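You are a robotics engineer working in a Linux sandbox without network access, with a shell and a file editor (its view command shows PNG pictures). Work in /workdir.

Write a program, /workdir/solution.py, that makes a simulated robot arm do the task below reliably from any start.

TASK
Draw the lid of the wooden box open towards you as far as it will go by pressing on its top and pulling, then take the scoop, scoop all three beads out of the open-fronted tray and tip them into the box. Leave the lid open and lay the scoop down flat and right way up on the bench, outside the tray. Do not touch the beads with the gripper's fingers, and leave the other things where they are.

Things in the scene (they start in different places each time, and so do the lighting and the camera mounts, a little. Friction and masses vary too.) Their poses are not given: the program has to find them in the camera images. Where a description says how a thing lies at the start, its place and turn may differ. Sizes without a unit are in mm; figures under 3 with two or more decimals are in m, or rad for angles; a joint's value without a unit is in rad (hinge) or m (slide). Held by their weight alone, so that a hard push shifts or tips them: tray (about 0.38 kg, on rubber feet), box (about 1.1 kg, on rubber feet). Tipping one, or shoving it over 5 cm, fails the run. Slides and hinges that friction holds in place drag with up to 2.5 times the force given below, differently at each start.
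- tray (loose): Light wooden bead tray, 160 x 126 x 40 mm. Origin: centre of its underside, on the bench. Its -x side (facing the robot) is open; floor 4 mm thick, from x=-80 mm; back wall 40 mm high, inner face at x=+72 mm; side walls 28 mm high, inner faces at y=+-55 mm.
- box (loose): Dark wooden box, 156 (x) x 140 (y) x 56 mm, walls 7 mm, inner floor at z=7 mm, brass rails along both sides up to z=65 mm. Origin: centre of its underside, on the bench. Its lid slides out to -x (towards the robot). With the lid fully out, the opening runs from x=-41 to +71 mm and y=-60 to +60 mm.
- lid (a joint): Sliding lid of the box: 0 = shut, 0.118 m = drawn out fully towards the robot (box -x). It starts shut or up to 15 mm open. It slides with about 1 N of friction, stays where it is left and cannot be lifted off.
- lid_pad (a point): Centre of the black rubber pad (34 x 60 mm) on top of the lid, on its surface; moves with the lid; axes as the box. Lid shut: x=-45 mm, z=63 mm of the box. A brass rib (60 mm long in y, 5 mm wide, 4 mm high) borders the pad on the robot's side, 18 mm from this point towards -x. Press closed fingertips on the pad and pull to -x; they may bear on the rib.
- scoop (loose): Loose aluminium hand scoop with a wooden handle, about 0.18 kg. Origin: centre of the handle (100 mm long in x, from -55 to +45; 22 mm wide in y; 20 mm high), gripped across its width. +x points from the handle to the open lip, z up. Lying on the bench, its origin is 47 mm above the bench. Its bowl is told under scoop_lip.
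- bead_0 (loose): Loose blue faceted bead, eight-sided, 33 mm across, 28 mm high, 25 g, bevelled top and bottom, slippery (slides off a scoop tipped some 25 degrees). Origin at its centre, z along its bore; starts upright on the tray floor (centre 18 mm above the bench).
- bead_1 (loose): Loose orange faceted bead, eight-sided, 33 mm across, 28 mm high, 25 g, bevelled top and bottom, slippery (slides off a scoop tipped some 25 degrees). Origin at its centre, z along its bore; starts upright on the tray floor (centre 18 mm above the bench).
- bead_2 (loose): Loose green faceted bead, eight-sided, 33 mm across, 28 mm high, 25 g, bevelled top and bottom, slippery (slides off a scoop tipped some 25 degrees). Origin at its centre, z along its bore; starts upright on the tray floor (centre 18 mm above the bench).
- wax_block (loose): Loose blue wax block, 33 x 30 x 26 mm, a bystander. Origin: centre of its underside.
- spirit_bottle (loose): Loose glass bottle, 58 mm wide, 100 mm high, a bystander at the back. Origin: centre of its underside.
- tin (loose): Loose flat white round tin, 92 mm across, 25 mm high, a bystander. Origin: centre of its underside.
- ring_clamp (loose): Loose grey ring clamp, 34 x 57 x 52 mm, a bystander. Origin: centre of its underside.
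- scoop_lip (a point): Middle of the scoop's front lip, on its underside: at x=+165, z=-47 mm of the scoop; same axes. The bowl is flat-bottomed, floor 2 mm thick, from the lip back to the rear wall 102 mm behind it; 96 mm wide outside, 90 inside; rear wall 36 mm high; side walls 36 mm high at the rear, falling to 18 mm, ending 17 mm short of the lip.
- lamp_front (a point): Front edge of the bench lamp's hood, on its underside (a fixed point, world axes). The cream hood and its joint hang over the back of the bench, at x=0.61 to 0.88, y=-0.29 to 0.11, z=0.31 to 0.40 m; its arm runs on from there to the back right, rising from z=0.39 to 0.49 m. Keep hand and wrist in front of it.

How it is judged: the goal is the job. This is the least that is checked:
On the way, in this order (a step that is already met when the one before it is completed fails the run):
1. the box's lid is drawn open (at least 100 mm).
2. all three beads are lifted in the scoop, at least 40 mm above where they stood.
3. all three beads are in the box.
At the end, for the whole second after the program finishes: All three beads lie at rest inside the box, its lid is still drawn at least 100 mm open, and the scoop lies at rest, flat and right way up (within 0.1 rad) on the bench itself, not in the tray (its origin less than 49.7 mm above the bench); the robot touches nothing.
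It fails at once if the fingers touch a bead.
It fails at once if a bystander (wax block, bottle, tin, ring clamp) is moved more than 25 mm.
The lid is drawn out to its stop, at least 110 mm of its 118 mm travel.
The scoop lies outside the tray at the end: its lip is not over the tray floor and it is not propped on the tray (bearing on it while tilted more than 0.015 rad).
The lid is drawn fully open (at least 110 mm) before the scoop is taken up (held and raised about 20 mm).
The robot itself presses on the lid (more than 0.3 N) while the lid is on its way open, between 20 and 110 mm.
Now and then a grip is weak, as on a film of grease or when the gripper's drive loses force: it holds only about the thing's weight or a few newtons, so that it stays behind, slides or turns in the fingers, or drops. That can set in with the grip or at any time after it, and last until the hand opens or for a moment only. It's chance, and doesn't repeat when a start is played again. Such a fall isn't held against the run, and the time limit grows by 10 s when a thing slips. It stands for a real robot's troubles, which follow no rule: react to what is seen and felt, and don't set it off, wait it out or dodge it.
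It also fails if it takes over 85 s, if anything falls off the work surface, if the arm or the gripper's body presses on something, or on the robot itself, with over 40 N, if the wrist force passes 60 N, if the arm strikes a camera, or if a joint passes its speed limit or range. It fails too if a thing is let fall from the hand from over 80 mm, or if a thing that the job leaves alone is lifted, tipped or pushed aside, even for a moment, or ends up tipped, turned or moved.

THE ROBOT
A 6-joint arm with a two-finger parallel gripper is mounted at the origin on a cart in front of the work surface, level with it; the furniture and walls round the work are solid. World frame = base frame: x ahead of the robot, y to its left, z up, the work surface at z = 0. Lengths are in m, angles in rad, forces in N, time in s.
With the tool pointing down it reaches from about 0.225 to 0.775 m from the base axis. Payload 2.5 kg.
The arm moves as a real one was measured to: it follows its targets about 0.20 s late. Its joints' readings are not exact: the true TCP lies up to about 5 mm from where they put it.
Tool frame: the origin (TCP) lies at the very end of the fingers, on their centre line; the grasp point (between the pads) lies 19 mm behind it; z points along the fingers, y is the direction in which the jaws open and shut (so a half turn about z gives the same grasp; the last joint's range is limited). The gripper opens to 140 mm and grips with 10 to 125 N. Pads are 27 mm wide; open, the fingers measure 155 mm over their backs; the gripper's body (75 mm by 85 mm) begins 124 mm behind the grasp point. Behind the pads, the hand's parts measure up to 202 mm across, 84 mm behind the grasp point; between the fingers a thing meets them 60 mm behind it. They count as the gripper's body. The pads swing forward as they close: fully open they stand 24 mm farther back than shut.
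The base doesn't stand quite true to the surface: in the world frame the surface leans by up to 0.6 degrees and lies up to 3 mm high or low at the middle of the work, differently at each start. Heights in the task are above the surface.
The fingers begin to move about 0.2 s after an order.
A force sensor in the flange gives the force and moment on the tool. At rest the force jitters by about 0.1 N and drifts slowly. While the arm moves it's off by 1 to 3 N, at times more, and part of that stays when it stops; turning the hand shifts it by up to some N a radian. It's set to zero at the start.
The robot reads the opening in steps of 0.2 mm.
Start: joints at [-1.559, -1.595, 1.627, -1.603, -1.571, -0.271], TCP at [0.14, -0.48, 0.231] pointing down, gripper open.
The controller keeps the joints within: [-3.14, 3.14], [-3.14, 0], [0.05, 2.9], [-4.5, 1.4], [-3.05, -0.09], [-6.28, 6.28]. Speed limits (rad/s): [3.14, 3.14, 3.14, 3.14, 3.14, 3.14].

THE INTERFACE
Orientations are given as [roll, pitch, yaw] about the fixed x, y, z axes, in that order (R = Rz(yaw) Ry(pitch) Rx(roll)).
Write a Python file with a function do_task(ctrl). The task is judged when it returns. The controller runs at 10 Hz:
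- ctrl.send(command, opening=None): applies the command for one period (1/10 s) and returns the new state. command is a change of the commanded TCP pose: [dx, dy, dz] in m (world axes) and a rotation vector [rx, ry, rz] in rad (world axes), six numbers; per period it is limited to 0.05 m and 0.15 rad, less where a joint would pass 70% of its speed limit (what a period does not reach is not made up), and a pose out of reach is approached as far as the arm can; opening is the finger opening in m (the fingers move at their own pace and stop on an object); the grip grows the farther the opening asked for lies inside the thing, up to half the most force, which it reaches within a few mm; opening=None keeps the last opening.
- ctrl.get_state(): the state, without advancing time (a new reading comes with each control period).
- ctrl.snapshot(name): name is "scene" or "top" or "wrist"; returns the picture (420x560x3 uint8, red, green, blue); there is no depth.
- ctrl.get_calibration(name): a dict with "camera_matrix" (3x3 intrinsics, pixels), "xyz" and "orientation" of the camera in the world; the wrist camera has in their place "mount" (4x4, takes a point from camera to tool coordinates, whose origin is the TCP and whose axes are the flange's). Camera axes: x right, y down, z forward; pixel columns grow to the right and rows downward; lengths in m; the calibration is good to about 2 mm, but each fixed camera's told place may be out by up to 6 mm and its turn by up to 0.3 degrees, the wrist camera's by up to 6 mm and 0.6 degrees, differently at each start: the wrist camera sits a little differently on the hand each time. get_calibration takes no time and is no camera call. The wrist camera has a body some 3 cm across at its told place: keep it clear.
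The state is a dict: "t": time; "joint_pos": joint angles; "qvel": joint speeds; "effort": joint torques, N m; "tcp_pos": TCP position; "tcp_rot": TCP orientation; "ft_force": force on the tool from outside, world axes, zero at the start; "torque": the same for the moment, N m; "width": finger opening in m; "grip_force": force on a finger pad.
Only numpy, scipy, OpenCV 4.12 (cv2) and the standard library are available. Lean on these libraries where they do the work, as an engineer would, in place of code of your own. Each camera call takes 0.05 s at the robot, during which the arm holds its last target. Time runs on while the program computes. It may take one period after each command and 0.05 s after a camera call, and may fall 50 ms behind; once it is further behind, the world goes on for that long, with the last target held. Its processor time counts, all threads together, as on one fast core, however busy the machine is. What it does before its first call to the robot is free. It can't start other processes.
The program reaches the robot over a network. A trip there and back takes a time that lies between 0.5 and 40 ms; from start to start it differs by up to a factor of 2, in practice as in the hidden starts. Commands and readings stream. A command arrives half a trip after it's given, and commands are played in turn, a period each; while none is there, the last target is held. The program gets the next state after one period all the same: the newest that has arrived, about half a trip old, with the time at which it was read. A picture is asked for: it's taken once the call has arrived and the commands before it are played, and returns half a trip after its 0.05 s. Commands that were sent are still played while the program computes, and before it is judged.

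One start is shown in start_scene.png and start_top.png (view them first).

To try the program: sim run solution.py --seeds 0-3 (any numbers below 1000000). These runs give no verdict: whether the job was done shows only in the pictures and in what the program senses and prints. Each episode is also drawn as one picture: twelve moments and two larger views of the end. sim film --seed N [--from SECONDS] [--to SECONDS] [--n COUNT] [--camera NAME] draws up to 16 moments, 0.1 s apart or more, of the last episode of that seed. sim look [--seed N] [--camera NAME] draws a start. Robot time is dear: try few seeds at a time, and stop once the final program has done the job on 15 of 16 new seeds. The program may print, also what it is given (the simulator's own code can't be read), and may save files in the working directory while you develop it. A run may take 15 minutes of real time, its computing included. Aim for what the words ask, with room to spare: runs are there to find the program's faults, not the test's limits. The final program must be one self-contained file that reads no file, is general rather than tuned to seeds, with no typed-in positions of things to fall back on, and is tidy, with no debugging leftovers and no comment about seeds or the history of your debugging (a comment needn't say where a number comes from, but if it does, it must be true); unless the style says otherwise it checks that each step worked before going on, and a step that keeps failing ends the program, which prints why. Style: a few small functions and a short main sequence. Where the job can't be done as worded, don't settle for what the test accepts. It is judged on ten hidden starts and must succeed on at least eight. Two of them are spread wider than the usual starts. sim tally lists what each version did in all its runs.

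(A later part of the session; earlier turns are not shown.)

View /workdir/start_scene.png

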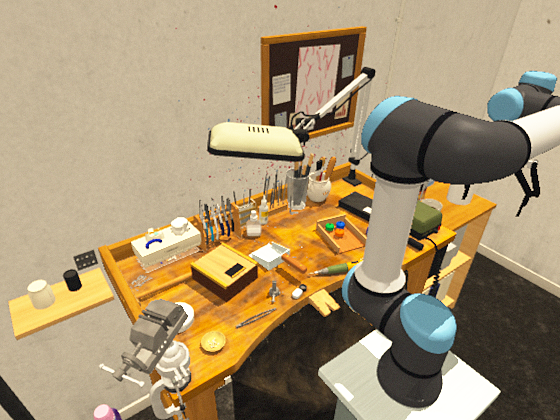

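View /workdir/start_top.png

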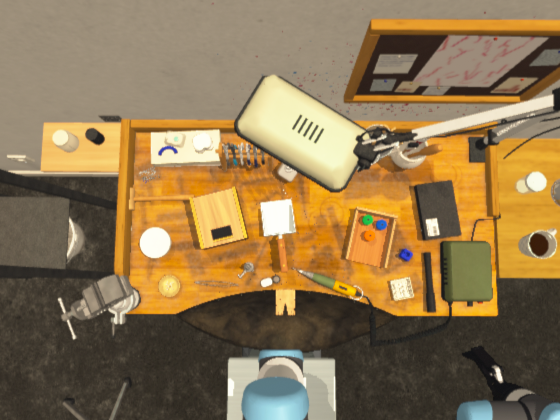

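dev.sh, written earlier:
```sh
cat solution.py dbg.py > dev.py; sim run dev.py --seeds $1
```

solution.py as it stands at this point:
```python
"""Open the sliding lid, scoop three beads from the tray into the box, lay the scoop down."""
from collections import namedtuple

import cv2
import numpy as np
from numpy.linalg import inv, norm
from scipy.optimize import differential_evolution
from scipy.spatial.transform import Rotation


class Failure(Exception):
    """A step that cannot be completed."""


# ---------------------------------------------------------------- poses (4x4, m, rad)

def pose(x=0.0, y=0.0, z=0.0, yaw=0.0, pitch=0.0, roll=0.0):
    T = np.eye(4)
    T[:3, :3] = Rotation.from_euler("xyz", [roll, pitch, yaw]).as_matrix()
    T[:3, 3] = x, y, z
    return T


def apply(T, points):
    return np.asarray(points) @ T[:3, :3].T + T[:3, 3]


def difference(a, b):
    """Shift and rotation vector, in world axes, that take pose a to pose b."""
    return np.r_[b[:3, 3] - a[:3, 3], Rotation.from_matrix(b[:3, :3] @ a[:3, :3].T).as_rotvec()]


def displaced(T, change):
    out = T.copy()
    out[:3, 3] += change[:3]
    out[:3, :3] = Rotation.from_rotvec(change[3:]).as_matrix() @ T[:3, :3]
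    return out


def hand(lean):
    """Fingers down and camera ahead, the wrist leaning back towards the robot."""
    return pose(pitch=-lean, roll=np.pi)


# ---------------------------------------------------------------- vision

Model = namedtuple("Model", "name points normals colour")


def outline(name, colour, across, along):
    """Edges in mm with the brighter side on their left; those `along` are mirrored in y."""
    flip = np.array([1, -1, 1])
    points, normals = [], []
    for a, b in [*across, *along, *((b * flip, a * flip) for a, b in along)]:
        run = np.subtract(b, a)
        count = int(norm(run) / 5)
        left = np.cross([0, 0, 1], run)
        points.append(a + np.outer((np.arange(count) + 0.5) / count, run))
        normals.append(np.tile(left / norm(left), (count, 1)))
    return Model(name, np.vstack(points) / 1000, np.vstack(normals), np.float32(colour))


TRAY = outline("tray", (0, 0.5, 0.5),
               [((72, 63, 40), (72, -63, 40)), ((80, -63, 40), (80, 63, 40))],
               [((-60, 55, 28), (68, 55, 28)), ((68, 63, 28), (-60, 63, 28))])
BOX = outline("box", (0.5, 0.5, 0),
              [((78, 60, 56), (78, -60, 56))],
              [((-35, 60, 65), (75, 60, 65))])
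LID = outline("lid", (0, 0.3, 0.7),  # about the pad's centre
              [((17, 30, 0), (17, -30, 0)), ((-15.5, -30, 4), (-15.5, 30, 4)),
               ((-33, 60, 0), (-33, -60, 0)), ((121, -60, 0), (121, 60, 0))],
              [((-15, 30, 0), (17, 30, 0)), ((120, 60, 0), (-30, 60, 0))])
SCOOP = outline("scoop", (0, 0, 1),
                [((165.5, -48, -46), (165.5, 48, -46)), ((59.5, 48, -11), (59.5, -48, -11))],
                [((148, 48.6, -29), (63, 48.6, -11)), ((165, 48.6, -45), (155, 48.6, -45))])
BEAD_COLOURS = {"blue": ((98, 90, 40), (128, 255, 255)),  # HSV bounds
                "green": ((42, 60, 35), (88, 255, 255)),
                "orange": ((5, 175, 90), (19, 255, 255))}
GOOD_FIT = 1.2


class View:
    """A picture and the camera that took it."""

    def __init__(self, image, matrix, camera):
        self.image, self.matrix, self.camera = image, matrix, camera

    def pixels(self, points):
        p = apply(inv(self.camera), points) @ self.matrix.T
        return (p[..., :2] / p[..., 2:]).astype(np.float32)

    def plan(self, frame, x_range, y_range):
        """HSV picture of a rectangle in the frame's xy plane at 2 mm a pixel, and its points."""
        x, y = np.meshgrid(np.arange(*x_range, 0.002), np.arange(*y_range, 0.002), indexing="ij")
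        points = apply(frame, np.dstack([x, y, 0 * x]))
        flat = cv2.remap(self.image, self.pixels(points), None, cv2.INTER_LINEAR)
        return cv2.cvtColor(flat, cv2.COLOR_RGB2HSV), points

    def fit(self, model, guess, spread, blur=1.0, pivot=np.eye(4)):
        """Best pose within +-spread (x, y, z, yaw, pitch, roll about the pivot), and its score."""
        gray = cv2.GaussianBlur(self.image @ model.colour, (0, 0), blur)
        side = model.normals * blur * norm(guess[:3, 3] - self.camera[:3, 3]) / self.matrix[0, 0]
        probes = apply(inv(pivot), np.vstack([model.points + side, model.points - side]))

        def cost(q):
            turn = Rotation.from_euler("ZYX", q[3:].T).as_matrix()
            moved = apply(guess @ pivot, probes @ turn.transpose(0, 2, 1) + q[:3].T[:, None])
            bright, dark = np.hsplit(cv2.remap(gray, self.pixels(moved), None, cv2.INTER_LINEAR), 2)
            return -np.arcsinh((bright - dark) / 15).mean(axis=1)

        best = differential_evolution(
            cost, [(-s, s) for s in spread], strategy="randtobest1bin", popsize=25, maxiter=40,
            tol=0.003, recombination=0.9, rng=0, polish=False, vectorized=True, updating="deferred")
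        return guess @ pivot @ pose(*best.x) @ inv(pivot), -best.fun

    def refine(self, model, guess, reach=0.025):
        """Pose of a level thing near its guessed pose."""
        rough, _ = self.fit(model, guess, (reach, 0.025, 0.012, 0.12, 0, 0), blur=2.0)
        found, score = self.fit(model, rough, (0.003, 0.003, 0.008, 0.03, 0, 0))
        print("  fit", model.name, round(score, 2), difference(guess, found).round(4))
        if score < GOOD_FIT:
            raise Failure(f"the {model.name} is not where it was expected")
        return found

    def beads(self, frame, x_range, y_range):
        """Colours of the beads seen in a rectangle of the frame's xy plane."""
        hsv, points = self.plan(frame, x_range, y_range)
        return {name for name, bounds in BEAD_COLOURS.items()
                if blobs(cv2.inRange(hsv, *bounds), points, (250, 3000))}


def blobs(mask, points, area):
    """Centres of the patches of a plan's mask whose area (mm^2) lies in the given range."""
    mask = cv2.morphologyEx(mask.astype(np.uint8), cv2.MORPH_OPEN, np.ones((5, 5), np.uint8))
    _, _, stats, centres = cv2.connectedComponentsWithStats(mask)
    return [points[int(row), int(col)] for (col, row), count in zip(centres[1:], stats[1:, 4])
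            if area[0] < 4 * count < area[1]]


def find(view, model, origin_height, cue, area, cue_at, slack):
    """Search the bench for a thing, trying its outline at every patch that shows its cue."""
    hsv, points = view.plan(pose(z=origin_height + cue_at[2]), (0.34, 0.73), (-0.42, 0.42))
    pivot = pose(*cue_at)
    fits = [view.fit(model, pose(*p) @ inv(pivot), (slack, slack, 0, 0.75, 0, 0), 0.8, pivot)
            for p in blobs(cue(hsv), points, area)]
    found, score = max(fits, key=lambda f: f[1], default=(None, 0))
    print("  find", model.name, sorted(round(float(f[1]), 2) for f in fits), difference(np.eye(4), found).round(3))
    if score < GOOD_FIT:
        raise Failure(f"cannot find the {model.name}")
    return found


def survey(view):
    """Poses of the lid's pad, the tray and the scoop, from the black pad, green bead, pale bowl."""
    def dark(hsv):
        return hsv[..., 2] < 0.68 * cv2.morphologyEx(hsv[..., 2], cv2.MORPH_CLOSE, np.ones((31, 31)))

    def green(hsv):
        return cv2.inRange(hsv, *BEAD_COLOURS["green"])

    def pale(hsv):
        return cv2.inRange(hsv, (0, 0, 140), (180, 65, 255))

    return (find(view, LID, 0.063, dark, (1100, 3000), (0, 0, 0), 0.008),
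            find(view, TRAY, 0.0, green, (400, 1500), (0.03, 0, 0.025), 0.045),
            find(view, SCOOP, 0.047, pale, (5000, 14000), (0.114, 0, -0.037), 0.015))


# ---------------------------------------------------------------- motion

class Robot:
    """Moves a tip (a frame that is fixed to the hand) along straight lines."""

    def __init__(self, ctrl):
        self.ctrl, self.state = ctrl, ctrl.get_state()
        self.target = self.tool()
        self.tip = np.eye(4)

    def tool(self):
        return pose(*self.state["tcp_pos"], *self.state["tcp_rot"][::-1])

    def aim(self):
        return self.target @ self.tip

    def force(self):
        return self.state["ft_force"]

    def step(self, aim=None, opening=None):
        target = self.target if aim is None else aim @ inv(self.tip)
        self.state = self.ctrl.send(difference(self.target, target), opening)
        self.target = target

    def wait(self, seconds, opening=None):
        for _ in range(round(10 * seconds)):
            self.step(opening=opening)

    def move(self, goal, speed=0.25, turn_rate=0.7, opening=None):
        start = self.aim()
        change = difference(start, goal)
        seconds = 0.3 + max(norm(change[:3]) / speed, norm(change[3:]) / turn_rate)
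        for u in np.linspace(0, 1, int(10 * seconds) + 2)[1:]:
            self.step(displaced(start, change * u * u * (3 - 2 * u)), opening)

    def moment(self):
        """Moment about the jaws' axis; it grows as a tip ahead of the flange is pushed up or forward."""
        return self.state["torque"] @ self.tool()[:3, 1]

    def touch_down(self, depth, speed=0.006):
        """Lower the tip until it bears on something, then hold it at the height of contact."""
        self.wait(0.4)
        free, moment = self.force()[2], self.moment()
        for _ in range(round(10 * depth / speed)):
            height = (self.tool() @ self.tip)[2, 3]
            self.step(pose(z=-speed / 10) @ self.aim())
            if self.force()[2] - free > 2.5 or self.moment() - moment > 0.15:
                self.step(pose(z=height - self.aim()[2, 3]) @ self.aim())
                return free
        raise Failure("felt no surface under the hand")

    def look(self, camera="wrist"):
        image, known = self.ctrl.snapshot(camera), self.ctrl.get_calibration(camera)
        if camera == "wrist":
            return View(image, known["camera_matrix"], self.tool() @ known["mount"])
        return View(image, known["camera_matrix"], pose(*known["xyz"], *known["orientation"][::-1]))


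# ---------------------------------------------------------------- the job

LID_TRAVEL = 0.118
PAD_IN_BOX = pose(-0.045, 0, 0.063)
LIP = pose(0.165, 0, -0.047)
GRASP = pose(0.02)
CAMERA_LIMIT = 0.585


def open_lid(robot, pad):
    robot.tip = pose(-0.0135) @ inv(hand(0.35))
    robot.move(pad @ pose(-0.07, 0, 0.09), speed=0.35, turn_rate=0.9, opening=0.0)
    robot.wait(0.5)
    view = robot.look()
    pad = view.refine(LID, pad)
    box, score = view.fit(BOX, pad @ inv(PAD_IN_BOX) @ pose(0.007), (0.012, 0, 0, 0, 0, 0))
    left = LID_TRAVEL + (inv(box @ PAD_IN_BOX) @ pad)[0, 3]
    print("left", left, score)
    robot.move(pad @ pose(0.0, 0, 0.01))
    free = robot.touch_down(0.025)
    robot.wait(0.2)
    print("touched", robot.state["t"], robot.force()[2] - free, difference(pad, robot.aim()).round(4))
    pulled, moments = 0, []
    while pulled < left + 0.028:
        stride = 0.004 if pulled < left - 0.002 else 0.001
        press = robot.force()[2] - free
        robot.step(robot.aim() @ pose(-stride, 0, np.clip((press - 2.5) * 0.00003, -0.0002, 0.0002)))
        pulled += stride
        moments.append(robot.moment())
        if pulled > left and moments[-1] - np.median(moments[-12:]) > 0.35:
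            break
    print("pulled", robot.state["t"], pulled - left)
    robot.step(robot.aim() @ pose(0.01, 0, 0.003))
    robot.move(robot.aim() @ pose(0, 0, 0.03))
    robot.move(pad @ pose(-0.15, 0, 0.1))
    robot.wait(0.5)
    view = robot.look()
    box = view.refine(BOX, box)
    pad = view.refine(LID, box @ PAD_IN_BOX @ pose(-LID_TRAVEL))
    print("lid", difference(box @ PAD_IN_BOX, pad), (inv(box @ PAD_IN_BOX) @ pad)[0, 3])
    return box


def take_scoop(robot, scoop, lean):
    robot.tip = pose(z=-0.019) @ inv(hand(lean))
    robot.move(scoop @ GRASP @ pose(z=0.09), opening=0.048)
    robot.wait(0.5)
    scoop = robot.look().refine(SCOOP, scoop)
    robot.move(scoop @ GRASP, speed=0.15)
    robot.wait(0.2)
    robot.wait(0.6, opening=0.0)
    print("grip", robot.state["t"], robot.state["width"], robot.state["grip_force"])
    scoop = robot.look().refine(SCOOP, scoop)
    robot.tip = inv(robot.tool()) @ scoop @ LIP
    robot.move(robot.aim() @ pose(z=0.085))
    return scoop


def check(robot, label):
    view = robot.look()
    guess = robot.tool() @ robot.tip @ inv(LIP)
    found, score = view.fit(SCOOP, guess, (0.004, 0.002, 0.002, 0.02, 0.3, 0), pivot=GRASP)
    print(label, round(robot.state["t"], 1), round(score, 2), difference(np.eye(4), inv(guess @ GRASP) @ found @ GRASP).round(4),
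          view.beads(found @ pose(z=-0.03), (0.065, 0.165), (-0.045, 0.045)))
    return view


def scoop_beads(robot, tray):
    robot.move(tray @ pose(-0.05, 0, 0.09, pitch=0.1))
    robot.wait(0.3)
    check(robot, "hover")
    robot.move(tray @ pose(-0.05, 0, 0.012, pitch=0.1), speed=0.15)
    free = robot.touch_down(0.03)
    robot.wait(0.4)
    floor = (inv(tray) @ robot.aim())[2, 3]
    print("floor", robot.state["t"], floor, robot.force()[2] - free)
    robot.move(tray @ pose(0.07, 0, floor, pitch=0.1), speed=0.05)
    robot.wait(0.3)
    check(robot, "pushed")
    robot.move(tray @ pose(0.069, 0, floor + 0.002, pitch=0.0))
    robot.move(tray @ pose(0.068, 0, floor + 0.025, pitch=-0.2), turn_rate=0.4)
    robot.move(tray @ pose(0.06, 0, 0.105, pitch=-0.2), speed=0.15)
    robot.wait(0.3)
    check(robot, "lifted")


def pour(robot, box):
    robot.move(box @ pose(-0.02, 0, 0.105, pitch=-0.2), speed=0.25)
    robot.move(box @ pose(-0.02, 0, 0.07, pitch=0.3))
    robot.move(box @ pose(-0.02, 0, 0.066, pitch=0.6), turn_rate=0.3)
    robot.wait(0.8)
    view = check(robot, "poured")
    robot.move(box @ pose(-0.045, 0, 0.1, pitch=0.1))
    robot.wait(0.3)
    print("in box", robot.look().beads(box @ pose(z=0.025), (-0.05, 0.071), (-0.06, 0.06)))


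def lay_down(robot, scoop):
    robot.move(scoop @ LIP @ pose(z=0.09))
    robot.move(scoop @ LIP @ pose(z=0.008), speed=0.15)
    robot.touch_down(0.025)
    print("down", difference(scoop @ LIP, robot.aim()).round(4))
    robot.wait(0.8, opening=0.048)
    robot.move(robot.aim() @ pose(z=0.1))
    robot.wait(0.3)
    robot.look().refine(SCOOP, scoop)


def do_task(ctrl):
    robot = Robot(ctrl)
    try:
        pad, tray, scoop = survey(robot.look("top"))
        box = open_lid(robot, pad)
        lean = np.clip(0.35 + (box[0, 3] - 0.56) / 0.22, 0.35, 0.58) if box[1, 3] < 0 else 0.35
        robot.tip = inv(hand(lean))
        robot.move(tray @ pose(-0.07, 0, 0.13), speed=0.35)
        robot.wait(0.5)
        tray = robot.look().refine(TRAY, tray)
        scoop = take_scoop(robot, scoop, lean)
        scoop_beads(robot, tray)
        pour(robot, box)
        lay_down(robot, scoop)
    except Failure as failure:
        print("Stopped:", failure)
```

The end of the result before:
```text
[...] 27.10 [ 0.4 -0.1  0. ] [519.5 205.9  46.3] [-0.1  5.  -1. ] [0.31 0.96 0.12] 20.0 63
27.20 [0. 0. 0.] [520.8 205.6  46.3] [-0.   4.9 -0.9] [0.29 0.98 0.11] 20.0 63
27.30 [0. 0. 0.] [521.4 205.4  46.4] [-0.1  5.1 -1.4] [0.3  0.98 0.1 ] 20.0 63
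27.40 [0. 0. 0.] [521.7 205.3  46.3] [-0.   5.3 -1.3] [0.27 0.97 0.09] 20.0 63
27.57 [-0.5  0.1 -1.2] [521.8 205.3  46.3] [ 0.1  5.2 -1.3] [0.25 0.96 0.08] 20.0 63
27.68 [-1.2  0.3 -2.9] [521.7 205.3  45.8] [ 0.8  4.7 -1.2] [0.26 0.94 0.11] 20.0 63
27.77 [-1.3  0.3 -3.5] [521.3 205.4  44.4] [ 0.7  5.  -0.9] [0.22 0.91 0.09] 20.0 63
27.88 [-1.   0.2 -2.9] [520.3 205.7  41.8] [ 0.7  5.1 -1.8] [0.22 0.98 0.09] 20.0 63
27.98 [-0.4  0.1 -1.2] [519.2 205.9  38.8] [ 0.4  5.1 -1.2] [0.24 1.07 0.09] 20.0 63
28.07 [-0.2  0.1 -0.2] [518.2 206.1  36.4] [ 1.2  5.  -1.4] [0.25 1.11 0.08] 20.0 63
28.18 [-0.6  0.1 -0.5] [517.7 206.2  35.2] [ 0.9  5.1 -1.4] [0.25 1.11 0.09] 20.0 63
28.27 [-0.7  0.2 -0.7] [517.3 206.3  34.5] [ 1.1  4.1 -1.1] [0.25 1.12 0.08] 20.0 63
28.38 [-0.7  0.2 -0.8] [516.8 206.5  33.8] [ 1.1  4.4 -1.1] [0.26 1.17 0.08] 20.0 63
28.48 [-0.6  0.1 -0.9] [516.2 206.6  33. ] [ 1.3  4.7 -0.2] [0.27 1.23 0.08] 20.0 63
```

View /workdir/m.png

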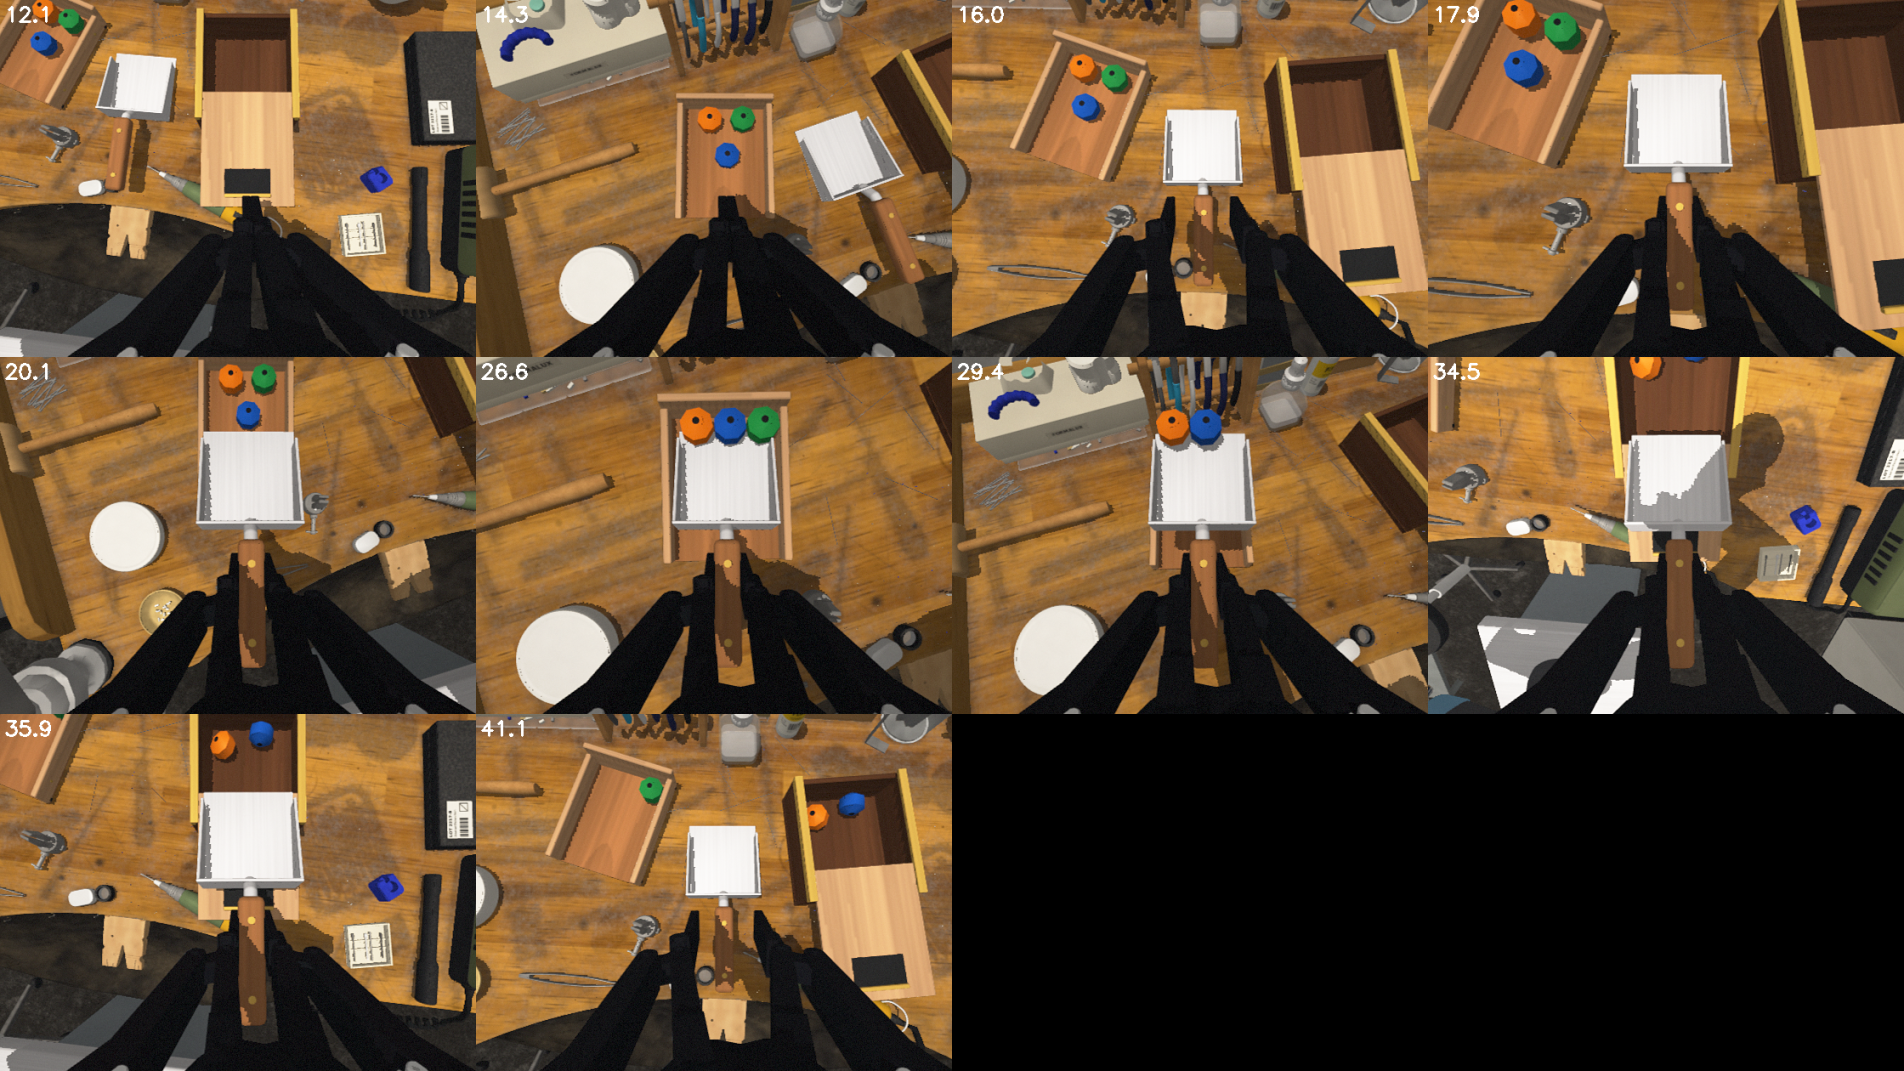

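```bash
cd /workdir; cat > c.py <<'E'
import pickle,glob,cv2,numpy as np
ims=[w[0] for f in sorted(glob.glob('data/sw*')) for w in pickle.load(open(f,'rb'))['w'][1:2]]
for k in (408858,420729): ims+=[p[1] for p in pickle.load(open('data/run_%d.pkl'%k,'rb'))[1] if 26<p[3]['t']<37]
out=[]
for im in ims:
    m=cv2.inRange(cv2.cvtColor(cv2.GaussianBlur(im,(0,0),1),cv2.COLOR_RGB2HSV),(5,195,70),(16,255,255))
    o=im.copy(); o[m>0]=(255,0,255); out.append(o[:260])
cv2.imwrite('m.png',np.vstack([np.hstack(out[i:i+3]) for i in range(0,12,3)])[...,::-1])
E
python3 c.py
cat > kin.py <<'E'
from solution import *
from scipy.optimize import least_squares
d=[.1625,0,0,.1333,.0997,.0996];A=[0,-.425,-.3922,0,0,0];al=[np.pi/2,0,0,np.pi/2,-np.pi/2,0]
def fk(q):
    T=pose(yaw=np.pi);o=[]
    for i in range(6): T=T@pose(yaw=q[i])@pose(A[i],0,d[i],roll=al[i]);o.append(T)
    return o
q0=np.array([-1.559292,-1.594488,1.6272,-1.603524,-1.570788,-0.271284])
tool=inv(fk(q0)[-1])@pose(0.13953583,-0.4801542,0.23119548,-1.288,0,np.pi)
def ik(T):
    return least_squares(lambda q:difference(fk(q)[-1]@tool,T),[0,-1.9,2.2,-2.2,-1.5,0])
def clear(q):
    F=fk(q); z=F[1][:3,2]; L=lambda a,b:np.linspace(a,b,20)
    ua=L(F[0][:3,3]+.138*z,F[1][:3,3]+.138*z); base=np.vstack([L(np.zeros(3),F[0][:3,3]),L(F[0][:3,3],ua[0])])
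    w=np.vstack([L(F[2][:3,3],F[3][:3,3]),L(F[3][:3,3],F[4][:3,3]),L(F[4][:3,3],F[5][:3,3])])
    D=lambda a:norm(a[:,None]-w,axis=2).min()
    return round(D(ua)-.1,3),round(D(base)-.11,3)
if __name__=='__main__':
  print(tool.round(3))
  for tr in [(.51,.195,0),(.52,-.19,.12),(.54,.2,.22),(.5,.15,.25),(.5,-.16,-.3),(.48,.17,0)]:
    for lean in (.2,.35,.5):
        tip=pose(z=-.019)@inv(hand(lean))@inv(GRASP)@LIP; o=[]
        for p in (pose(-.05,0,.004,pitch=.1),pose(.06,0,.11,pitch=-.5)):
            r=ik(pose(tr[0],tr[1],0,tr[2])@p@inv(tip)); o.append((round(r.cost,5),r.x[[0,2,3,4]].round(2).tolist(),*map(float,clear(r.x))))
        print(tr,lean,*o)
E
python3 kin.py
```

View /workdir/m.png

```text
[[-0.     1.     0.    -0.001]
 [-1.    -0.     0.    -0.   ]
 [ 0.    -0.     1.     0.244]
 [ 0.     0.     0.     1.   ]]
(0.51, 0.195, 0) 0.2 (np.float64(0.0), [0.2, 2.37, -2.18, -1.59], 0.174, 0.199) (np.float64(0.0), [0.26, 2.64, -3.2, -1.74], 0.089, 0.095)
(0.51, 0.195, 0) 0.35 (np.float64(0.0), [0.23, 2.49, -2.36, -1.63], 0.139, 0.155) (np.float64(0.0), [0.3, 2.73, -3.59, -1.8], 0.056, 0.059)
(0.51, 0.195, 0) 0.5 (np.float64(0.0), [0.28, 2.6, -2.56, -1.68], 0.102, 0.111) (np.float64(0.0), [0.34, 2.79, -4.07, -1.86], 0.037, 0.038)
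(0.52, -0.19, 0.12) 0.2 (np.float64(0.0), [-1.0, 2.31, -2.13, -1.48], 0.189, 0.22) (np.float64(0.0), [-1.22, 2.55, -2.5, -0.89], 0.12, 0.132)
(0.52, -0.19, 0.12) 0.35 (np.float64(0.0), [-1.13, 2.4, -2.17, -1.33], 0.164, 0.186) (np.float64(0.0), [-1.35, 2.64, -2.53, -0.73], 0.09, 0.097)
(0.52, -0.19, 0.12) 0.5 (np.float64(0.0), [-1.28, 2.49, -2.17, -1.18], 0.138, 0.154) (np.float64(0.0), [-1.46, 2.71, -2.52, -0.57], 0.065, 0.068)
(0.54, 0.2, 0.22) 0.2 (np.float64(0.0), [0.05, 2.35, -2.19, -1.55], 0.179, 0.206) (np.float64(0.0), [0.0, 2.65, -3.2, -1.43], 0.085, 0.091)
(0.54, 0.2, 0.22) 0.35 (np.float64(0.0), [0.03, 2.48, -2.36, -1.52], 0.14, 0.156) (np.float64(0.0), [-0.03, 2.77, -3.61, -1.38], 0.043, 0.045)
(0.54, 0.2, 0.22) 0.5 (np.float64(0.0), [-0.01, 2.62, -2.55, -1.48], 0.096, 0.104) (np.float64(0.0), [-0.07, 2.85, -4.15, -1.33], 0.012, 0.012)
(0.5, 0.15, 0.25) 0.2 (np.float64(0.0), [-0.14, 2.46, -2.1, -1.53], 0.147, 0.165) (np.float64(0.0), [-0.29, 2.79, -2.98, -1.23], 0.036, 0.037)
(0.5, 0.15, 0.25) 0.35 (np.float64(0.0), [-0.22, 2.58, -2.2, -1.46], 0.108, 0.117) (np.float64(0.0), [-0.42, 2.94, -3.3, -1.08], -0.02, -0.02)
(0.5, 0.15, 0.25) 0.5 (np.float64(0.0), [-0.35, 2.7, -2.23, -1.35], 0.066, 0.07) (np.float64(0.0), [-0.59, 3.14, -4.72, -0.9], -0.096, -0.077)
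(0.5, -0.16, -0.3) 0.2 (np.float64(0.0), [-0.77, 2.45, -2.1, -1.53], 0.149, 0.167) (np.float64(0.0), [-0.96, 2.78, -2.92, -1.17], 0.038, 0.04)
(0.5, -0.16, -0.3) 0.35 (np.float64(0.0), [-0.87, 2.58, -2.19, -1.44], 0.11, 0.12) (np.float64(0.0), [-1.1, 2.93, -3.19, -1.0], -0.017, -0.017)
(0.5, -0.16, -0.3) 0.5 (np.float64(0.0), [-1.02, 2.7, -2.2, -1.31], 0.069, 0.073) (np.float64(0.0), [-1.3, 3.16, -4.62, -0.78], -0.095, -0.076)
(0.48, 0.17, 0) 0.2 (np.float64(0.0), [0.13, 2.45, -2.13, -1.58], 0.152, 0.17) (np.float64(0.0), [0.18, 2.74, -3.16, -1.69], 0.055, 0.058)
(0.48, 0.17, 0) 0.35 (np.float64(0.0), [0.16, 2.56, -2.28, -1.61], 0.116, 0.127) (np.float64(0.0), [0.22, 2.84, -3.6, -1.74], 0.017, 0.018)
(0.48, 0.17, 0) 0.5 (np.float64(0.0), [0.2, 2.67, -2.45, -1.65], 0.078, 0.083) (np.float64(0.0), [0.26, 3.38, -6.95, -1.79], -0.007, -0.008)
```

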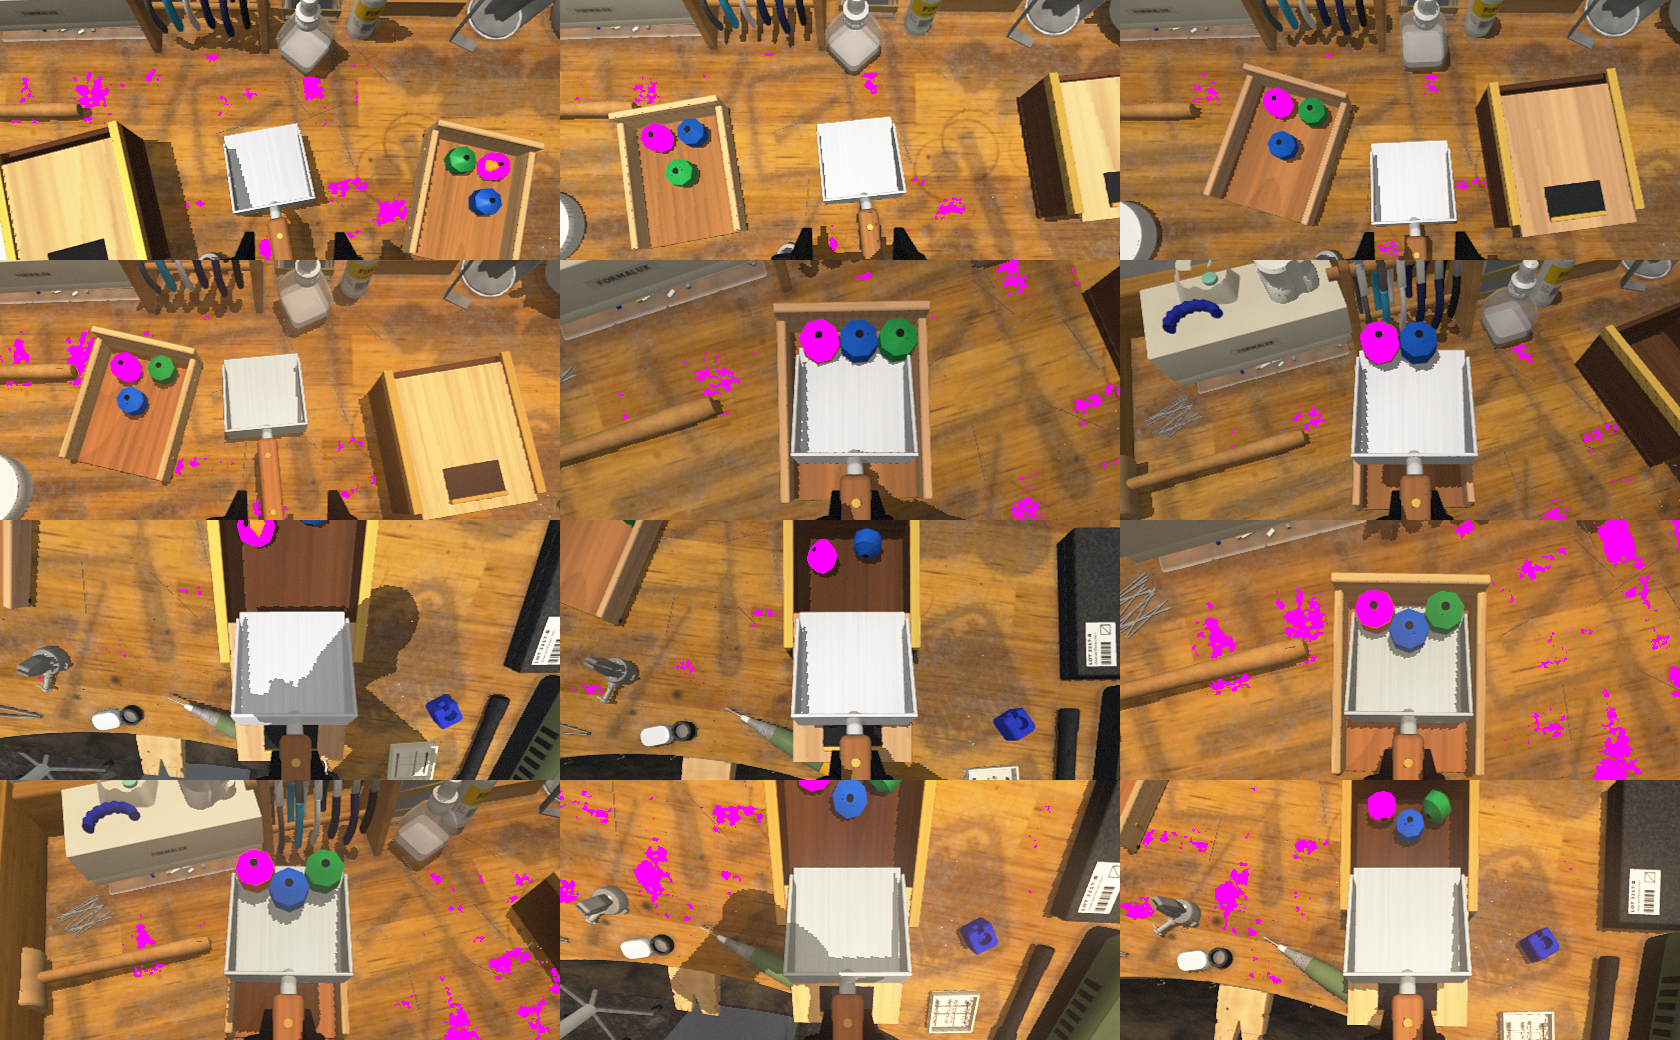

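```bash
cd /workdir; python3 - <<'E'
s=open('solution.py').read()
s=s.replace('''[((78, 60, 56), (78, -60, 56))],
              [((-35, 60, 65), (75, 60, 65))])''','''[((78, 60, 56), (78, -60, 56)), ((71, 60, 56), (71, -60, 56))],
              [((78, 60, 65), (78, 71, 65)), ((-78, 71, 65), (-78, 60, 65))])''')
s=s.replace("((5, 175, 90), (19, 255, 255))","((5, 195, 70), (18, 255, 255))")
s=s.replace('''        """Colours of the beads seen in a rectangle of the frame's xy plane."""
        hsv, points = self.plan(frame, x_range, y_range)
        return {name for name, bounds in BEAD_COLOURS.items()
                if blobs(cv2.inRange(hsv, *bounds), points, (250, 3000))}''','''        """The beads seen in a rectangle of the frame's xy plane: colour -> place in that frame."""
        hsv, points = self.plan(frame, x_range, y_range)
        return {colour: apply(inv(frame), centre) for colour, bounds in BEAD_COLOURS.items()
                for centre in blobs(cv2.inRange(hsv, *bounds), points, (200, 3000))}''')
s=s.replace('''    def move(self''','''    def settle(self):
        """Come to rest in free air, and carry on from where the arm really is."""
        self.wait(0.5)
        if norm(difference(self.tool(), self.target)[:3]) > 0.002:
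            self.wait(0.4)
            self.target = self.tool()

    def move(self''')
a=s.index("LID_TRAVEL = ")
s=s[:a]+'''LID_TRAVEL = 0.118
PAD_IN_BOX = pose(-0.045, 0, 0.063)
LIP = pose(0.165, 0, -0.047)
GRASP = pose(0.02)
JAWS_OPEN = 0.048


def pull_lid(robot, pad, sure):
    """Press on the pad and pull until the stop is felt; slowly after the first `sure` metres."""
    robot.move(pad @ pose(z=0.01))
    free = robot.touch_down(0.025)
    robot.wait(0.2)
    pulled, moments = 0.0, []
    while pulled < sure + 0.045:
        stride = 0.004 if pulled < sure else 0.0012
        excess = robot.force()[2] - free - 2.5
        robot.step(robot.aim() @ pose(-stride, 0, np.clip(3e-5 * excess, -2e-4, 2e-4)))
        pulled += stride
        moments.append(robot.moment())
        if pulled > sure + 0.004 and moments[-1] - np.median(moments[-12:]) > 0.35:
            break
    print("pulled", robot.state["t"], pulled)
    robot.step(robot.aim() @ pose(0.004, 0, 0.004))
    robot.move(robot.aim() @ pose(z=0.03))


def open_lid(robot, pad):
    """Draw the lid out to its stop; returns the box's pose."""
    robot.tip = pose(-0.0135) @ inv(hand(0.35))  # the fingertips' lowest edge
    robot.move(pad @ pose(-0.07, 0, 0.09), speed=0.35, turn_rate=0.9, opening=0.0)
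    robot.settle()
    pad = robot.look().refine(LID, pad)
    shut, left = pad, LID_TRAVEL - 0.015
    for _ in range(3):
        pull_lid(robot, pad, left - 0.005)
        robot.move(shut @ pose(-0.15, 0, 0.1))
        robot.settle()
        view = robot.look()
        pad = view.refine(LID, shut @ pose(-0.07), reach=0.08)
        box, score = view.fit(BOX, shut @ inv(PAD_IN_BOX), (0.03, 0, 0, 0, 0, 0))
        left = LID_TRAVEL + (inv(box @ PAD_IN_BOX) @ pad)[0, 3]
        print("left", left, score, difference(shut, box @ PAD_IN_BOX)[0])
        if left < 0.005:
            return box
    raise Failure("the lid does not come fully open")


def view_tray(robot, tray, lean):
    robot.tip = inv(hand(lean))
    robot.move(tray @ pose(-0.07, 0, 0.13), speed=0.35)
    robot.settle()
    return robot.look().refine(TRAY, tray)


def take_scoop(robot, scoop, lean):
    robot.tip = pose(z=-0.019) @ inv(hand(lean))
    robot.move(scoop @ GRASP @ pose(z=0.09), opening=JAWS_OPEN)
    robot.settle()
    scoop = robot.look().refine(SCOOP, scoop)
    robot.move(scoop @ GRASP, speed=0.15)
    robot.wait(0.2)
    robot.wait(0.6, opening=0.0)
    print("grip", robot.state["t"], robot.state["width"], robot.state["grip_force"])
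    scoop = robot.look().refine(SCOOP, scoop)
    robot.tip = inv(robot.tool()) @ scoop @ LIP
    robot.move(robot.aim() @ pose(z=0.085))
    return scoop


def check(robot, label):
    view = robot.look()
    guess = robot.tool() @ robot.tip @ inv(LIP)
    found, score = view.fit(SCOOP, guess, (0.004, 0.002, 0.002, 0.02, 0.3, 0), pivot=GRASP)
    beads = view.beads(guess @ pose(z=-0.028), (0.06, 0.172), (-0.046, 0.046))
    print(label, round(robot.state["t"], 1), round(score, 2), difference(np.eye(4), inv(guess @ GRASP) @ found @ GRASP).round(4),
          {k: (1000 * v[:2]).round().tolist() for k, v in beads.items()})
    return view, beads


def with_room(robot, aim):
    """The aim, shifted away from the base if the arm would fold up tightly there."""
    wrist = apply(aim @ inv(robot.tip), (0, 0, -0.344))[:2]
    return pose(*wrist * max(0, 0.25 / norm(wrist) - 1)) @ aim


def scoop_beads(robot, tray):
    for _ in range(3):
        robot.move(tray @ pose(-0.05, 0, 0.09, pitch=0.1))
        robot.settle()
        check(robot, "hover")
        robot.move(tray @ pose(-0.05, 0, 0.011, pitch=0.1), speed=0.15)
        robot.touch_down(0.025)
        floor = (inv(tray) @ robot.aim())[2, 3]
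        robot.move(tray @ pose(0.038, 0, floor, pitch=0.1), speed=0.07)
        robot.wait(0.4)
        view, _ = check(robot, "mid")
        seen, score = view.fit(TRAY, tray, (0.015, 0.006, 0, 0.05, 0, 0))
        print("tray", floor, score, difference(tray, seen).round(4))
        tray = seen
        ahead = view.beads(tray @ pose(z=0.022), (0.0, 0.08), (-0.056, 0.056))
        sides = [p[1] for p in ahead.values()] or [0]
        side = np.clip((min(sides) + max(sides)) / 2, -0.0055, 0.0055)
        print("side", side, {k: (1000 * v[:2]).round().tolist() for k, v in ahead.items()})
        robot.move(tray @ pose(0.038, side, floor, pitch=0.1))
        robot.move(tray @ pose(0.071, side, floor, pitch=0.1), speed=0.05)
        robot.wait(0.2)
        check(robot, "pushed")
        robot.move(tray @ pose(0.07, side, floor + 0.002))
        robot.move(tray @ pose(0.069, side, floor + 0.03, pitch=-0.25), turn_rate=0.4)
        robot.move(tray @ pose(0.062, side, 0.085, pitch=-0.3), speed=0.15)
        robot.move(with_room(robot, tray @ pose(0.06, 0, 0.13, pitch=-0.52)), speed=0.15)
        robot.wait(0.7)
        if len(check(robot, "seated")[1]) == 3:
            return
    raise Failure("cannot get all three beads into the scoop")


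def pour(robot, box):
    robot.move(with_room(robot, box @ pose(0.02, 0, 0.105, pitch=-0.12)), speed=0.22)
    robot.move(box @ pose(-0.02, 0, 0.07, pitch=0.28))
    robot.move(box @ pose(-0.02, 0, 0.066, pitch=0.6), turn_rate=0.3)
    robot.wait(0.8)
    check(robot, "poured")
    robot.move(box @ pose(-0.045, 0, 0.1, pitch=0.1))
    robot.wait(0.3)
    print("in box", list(robot.look().beads(box @ pose(z=0.025), (-0.05, 0.071), (-0.06, 0.06))))


def lay_down(robot, scoop):
    robot.move(scoop @ LIP @ pose(z=0.09))
    robot.move(scoop @ LIP @ pose(z=0.008), speed=0.15)
    robot.touch_down(0.025)
    print("down", difference(scoop @ LIP, robot.aim()).round(4))
    robot.wait(0.6, opening=JAWS_OPEN)
    robot.move(robot.aim() @ pose(z=0.1))
    robot.wait(0.3)
    robot.look().refine(SCOOP, scoop)


def do_task(ctrl):
    robot = Robot(ctrl)
    try:
        pad, tray, scoop = survey(robot.look("top"))
        box = open_lid(robot, pad)
        lean = np.clip(0.35 + (box[0, 3] - 0.56) / 0.22, 0.35, 0.55) if box[1, 3] < 0 else 0.35
        tray = view_tray(robot, tray, lean)
        scoop = take_scoop(robot, scoop, lean)
        scoop_beads(robot, tray)
        pour(robot, box)
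        lay_down(robot, scoop)
    except Failure as failure:
        print("Stopped:", failure)
'''
open('solution.py','w').write(s)
E
time sh dev.sh 0,2,3,4 || true
```

```text
seed 0: ran (43.93 s, 0.64 s of it while the program computed)
  peaks (forces smoothed over 0.04 s; joint_speed as a share of its limit): {'wrist_N': 10.79, 'joint_speed': 0.55}
  printed:
    key 408858
      find lid [0.22, 0.27, 1.63] [ 0.519 -0.168  0.063  0.     0.     0.129]
      find tray [1.74] [ 0.59   0.159  0.     0.     0.    -0.289]
      find scoop [1.09, 2.51] [ 0.436 -0.003  0.047  0.     0.     0.049]
      fit lid 1.63 [-0.006  -0.0047  0.0018  0.      0.      0.0004]
    pulled 10.2667 0.11800000000000016
      fit lid 1.74 [-0.0362 -0.0045  0.0024  0.      0.      0.0004]
    left -0.0020478205741201183 1.518011450767517 0.013439656982751402
      fit tray 1.63 [-0.0057 -0.0002  0.0046  0.      0.      0.0009]
      fit scoop 2.46 [-0.0044 -0.0032  0.0035  0.      0.     -0.0026]
    grip 17.675 0.019836 62.780903577804565
      fit scoop 2.4 [ 0.0006 -0.0004  0.      0.      0.      0.0033]
    hover 20.1 2.26 [ 0.0001  0.     -0.0004  0.      0.0026 -0.0001] {'blue': [164.0, 0.0]}
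    mid 25.0 2.13 [ 0.     -0.0001 -0.0006 -0.      0.0012  0.0001] {'blue': [162.0, -6.0]}
    tray 0.004358303104006096 1.5169569253921509 [ 0.0005 -0.0005  0.      0.      0.      0.0002]
    side -0.0055 {'blue': [42.0, -6.0], 'green': [52.0, -36.0], 'orange': [52.0, 24.0]}
    pushed 26.7 1.51 [-0.0001  0.0002 -0.002  -0.     -0.0291 -0.0009] {'blue': [154.0, 0.0], 'green': [154.0, -32.0], 'orange': [154.0, 30.0]}
    seated 30.4 2.31 [ 0.0002 -0.0002 -0.0007 -0.      0.0047  0.0013] {'blue': [82.0, 4.0], 'green': [86.0, -30.0], 'orange': [100.0, 28.0]}
    poured 35.4 1.93 [ 0.     -0.0003 -0.0003 -0.      0.0098  0.0044] {}
    in box ['blue', 'green', 'orange']
    down [ 0.     -0.      0.0019 -0.      0.     -0.    ]
      fit scoop 2.47 [-0.0014  0.0003  0.0003  0.      0.      0.003 ]
seed 2: stopped at 49.27 s: the force at the wrist passed 60 N (49.27 s, 1.05 s of it while the program computed)
  peaks (forces smoothed over 0.04 s; joint_speed as a share of its limit): {'wrist_N': 61.32, 'joint_speed': 0.54}
  printed:
    key 391972
      find lid [0.16, 0.16, 0.16, 0.25, 0.26, 1.7] [0.455 0.226 0.063 0.    0.    0.265]
      find tray [1.88] [ 0.529 -0.21   0.     0.     0.    -0.225]
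      find scoop [1.05, 2.48] [0.458 0.014 0.047 0.    0.    0.195]
      fit lid 1.77 [-0.0055 -0.005  -0.0005  0.      0.     -0.0014]
    pulled 10.575 0.11800000000000016
      fit lid 2.06 [-0.0354 -0.0093  0.0021  0.      0.     -0.0015]
    left -0.002182109420028444 1.8516122102737427 0.013090469873588695
      fit tray 2.03 [-0.0084 -0.0062 -0.0019  0.      0.     -0.0019]
      fit scoop 2.53 [-0.0059 -0.007  -0.0012  0.      0.     -0.0053]
    grip 18.15 0.019836 62.76555292285707
      fit scoop 2.47 [ 0.0012 -0.0004 -0.0004  0.      0.     -0.0003]
    hover 21.0 2.45 [-0.0006  0.     -0.001  -0.     -0.0061 -0.0004] {'blue': [164.0, -14.0]}
    mid 24.6 2.4 [-0.0006  0.     -0.0019 -0.     -0.0085 -0.0015] {'blue': [164.0, -18.0]}
    tray 0.013100778838080222 1.3254013061523438 [-0.0007 -0.0023  0.      0.      0.      0.0499]
    side -0.0009999999999999662 {'blue': [48.0, -20.0], 'green': [66.0, 20.0], 'orange': [74.0, -22.0]}
    pushed 26.3 2.4 [-0.0005  0.     -0.0019 -0.     -0.008  -0.0012] {'blue': [164.0, -18.0]}
    seated 29.9 2.44 [ 0.0001  0.0002 -0.0012  0.      0.0003 -0.0023] {}
    hover 31.7 2.47 [-0.0006 -0.0001 -0.0013  0.     -0.0073  0.0012] {}
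    mid 35.5 2.39 [-0.0002  0.0004 -0.0017 -0.0001 -0.0176 -0.0065] {}
    tray 0.012611997556462395 1.1507023572921753 [ 0.0139 -0.0076  0.      0.      0.      0.0498]
    side -0.0055 {'blue': [68.0, -20.0]}
    pushed 37.3 2.45 [-0.0002  0.0005 -0.0013 -0.     -0.015  -0.0049] {'blue': [164.0, -14.0]}
    seated 40.9 2.45 [ 0.      0.0004 -0.0013 -0.     -0.0147 -0.0038] {}
    hover 42.6 2.49 [-0.0002  0.0003 -0.0014 -0.     -0.0162 -0.0039] {}
    mid 48.6 2.49 [-0.0002  0.0003 -0.0012 -0.     -0.0151 -0.0032] {}
    tray -0.002303497952454188 0.8226437568664551 [ 0.0075 -0.0036  0.      0.      0.     -0.0084]
    side 0.0 {}
seed 3: stopped at 32.67 s: the arm or the gripper's body pressed on something with over 40 N (32.67 s, 0.97 s of it while the program computed)
  peaks (forces smoothed over 0.04 s; joint_speed as a share of its limit): {'wrist_N': 9.35, 'joint_speed': 0.4}
  printed:
    key 394874
      find lid [0.15, 0.17, 0.27, 0.31, 1.82] [ 0.529 -0.304  0.063  0.     0.     0.116]
      find tray [1.89] [0.548 0.2   0.    0.    0.    0.186]
      find scoop [0.74, 1.07, 2.5] [ 0.46  -0.028  0.047  0.     0.     0.123]
      fit lid 1.97 [-0.0009  0.0015  0.0004  0.      0.     -0.0004]
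    pulled 11.575 0.1252000000000002
      fit lid 1.82 [-0.0399 -0.0045  0.0002  0.      0.      0.0036]
    left -0.0008029184352889018 1.3143446445465088 0.008628013766603382
      fit tray 1.99 [ 0.0026  0.0047  0.0021  0.      0.     -0.0003]
      fit scoop 2.41 [ 0.0013  0.0046  0.0019  0.      0.     -0.0147]
    grip 19.5583 0.02052 37.39637017250061
      fit scoop 2.28 [ 0.0006  0.0008 -0.0002  0.      0.      0.0018]
    hover 22.2 2.15 [-0.0002 -0.0002 -0.002  -0.      0.0257  0.0028] {'green': [162.0, 0.0]}
    mid 26.3 2.05 [-0.0001 -0.0001 -0.002  -0.      0.0251  0.0014] {'blue': [164.0, -28.0], 'green': [158.0, 2.0], 'orange': [164.0, 30.0]}
    tray 0.008972298608010548 1.9366141557693481 [ 0.0006 -0.0001  0.      0.      0.     -0.0018]
    side 0.0020000000000000503 {'blue': [52.0, -28.0], 'green': [40.0, 2.0], 'orange': [52.0, 32.0]}
    pushed 28.0 1.55 [ 0.0001 -0.0003 -0.0019 -0.      0.0308  0.0028] {'blue': [154.0, -32.0], 'green': [152.0, 0.0], 'orange': [154.0, 30.0]}
    seated 31.7 1.52 [ 0.0004 -0.     -0.002   0.      0.0363 -0.0006] {'blue': [152.0, -32.0], 'green': [152.0, 0.0], 'orange': [152.0, 30.0]}
seed 4: ran (58.76 s, 0.85 s of it while the program computed)
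  peaks (forces smoothed over 0.04 s; joint_speed as a share of its limit): {'wrist_N': 7.05, 'joint_speed': 0.56}
  printed:
    key 419314
      find lid [0.15, 0.33, 0.33, 1.9] [0.478 0.239 0.063 0.    0.    0.02 ]
      find tray [1.89] [ 0.532 -0.231  0.     0.     0.    -0.106]
      find scoop [1.08, 2.58] [0.463 0.037 0.047 0.    0.    0.254]
      fit lid 1.89 [ 0.0102 -0.0008 -0.0009  0.      0.      0.0076]
    pulled 10.6917 0.1252000000000002
      fit lid 1.85 [-0.0376 -0.0009  0.0018  0.      0.      0.0022]
    left -0.0009071332298286605 1.8345266580581665 0.011252949501602605
      fit tray 2.05 [ 0.0102 -0.0056  0.0006  0.      0.      0.0136]
      fit scoop 2.47 [ 0.0114 -0.0038 -0.0007  0.      0.      0.006 ]
    grip 18.725 0.020178 61.30961537361145
      fit scoop 2.45 [ 0.0008  0.0003 -0.0008  0.      0.      0.0054]
    hover 21.8 2.42 [ 0.0002  0.0003  0.0016  0.      0.0114 -0.0036] {}
    mid 26.7 2.12 [-0.0001  0.0004  0.0015  0.      0.0135 -0.0042] {'green': [162.0, -24.0], 'orange': [156.0, 4.0]}
    tray 0.0037555269823182393 1.9835550785064697 [-0.0004  0.0002  0.      0.      0.      0.0011]
    side -0.0009999999999999315 {'blue': [54.0, 22.0], 'green': [44.0, -24.0], 'orange': [30.0, 4.0]}
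    pushed 28.5 2.04 [-0.0001  0.0001  0.0012  0.      0.0112 -0.0009] {'blue': [146.0, 24.0], 'green': [146.0, -26.0]}
    seated 32.2 2.47 [ 0.0003  0.0004  0.0012  0.      0.0119 -0.0039] {'blue': [96.0, 28.0], 'green': [98.0, -30.0]}
    hover 34.0 2.42 [-0.      0.0002  0.0012  0.      0.0084 -0.0026] {'blue': [96.0, 28.0], 'green': [98.0, -30.0]}
    mid 39.0 2.46 [ 0.0001  0.0002  0.001   0.      0.0075 -0.0017] {'blue': [96.0, 28.0], 'green': [100.0, -30.0], 'orange': [76.0, -2.0]}
    tray 0.003676797624700679 1.9788519144058228 [-0.0001 -0.0001  0.      0.      0.     -0.0019]
    side 0.0 {}
    pushed 40.7 2.49 [-0.0002  0.0002  0.0008  0.      0.0049 -0.0018] {'blue': [96.0, 28.0], 'green': [100.0, -30.0], 'orange': [74.0, 0.0]}
    seated 44.4 2.47 [ 0.0003  0.0002  0.001   0.      0.0107 -0.0027] {'blue': [96.0, 28.0], 'green': [100.0, -30.0], 'orange': [74.0, -6.0]}
    poured 50.2 2.02 [-0.      0.0001  0.0008 -0.      0.0125  0.0021] {}
    in box ['blue', 'green', 'orange']
    down [ 0.      0.      0.0013  0.     -0.      0.    ]
      fit scoop 2.48 [-0.0017  0.0004  0.0004  0.      0.     -0.0052]
seed 0 drawn, picture: /workdir/pics/film_32_0.png
seed 2 drawn, picture: /workdir/pics/film_32_2.png
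seed 3 drawn, picture: /workdir/pics/film_32_3.png
seed 4 drawn, picture: /workdir/pics/film_32_4.png
4 run

real	1m36.686s
user	0m0.034s
sys	0m0.006s
```

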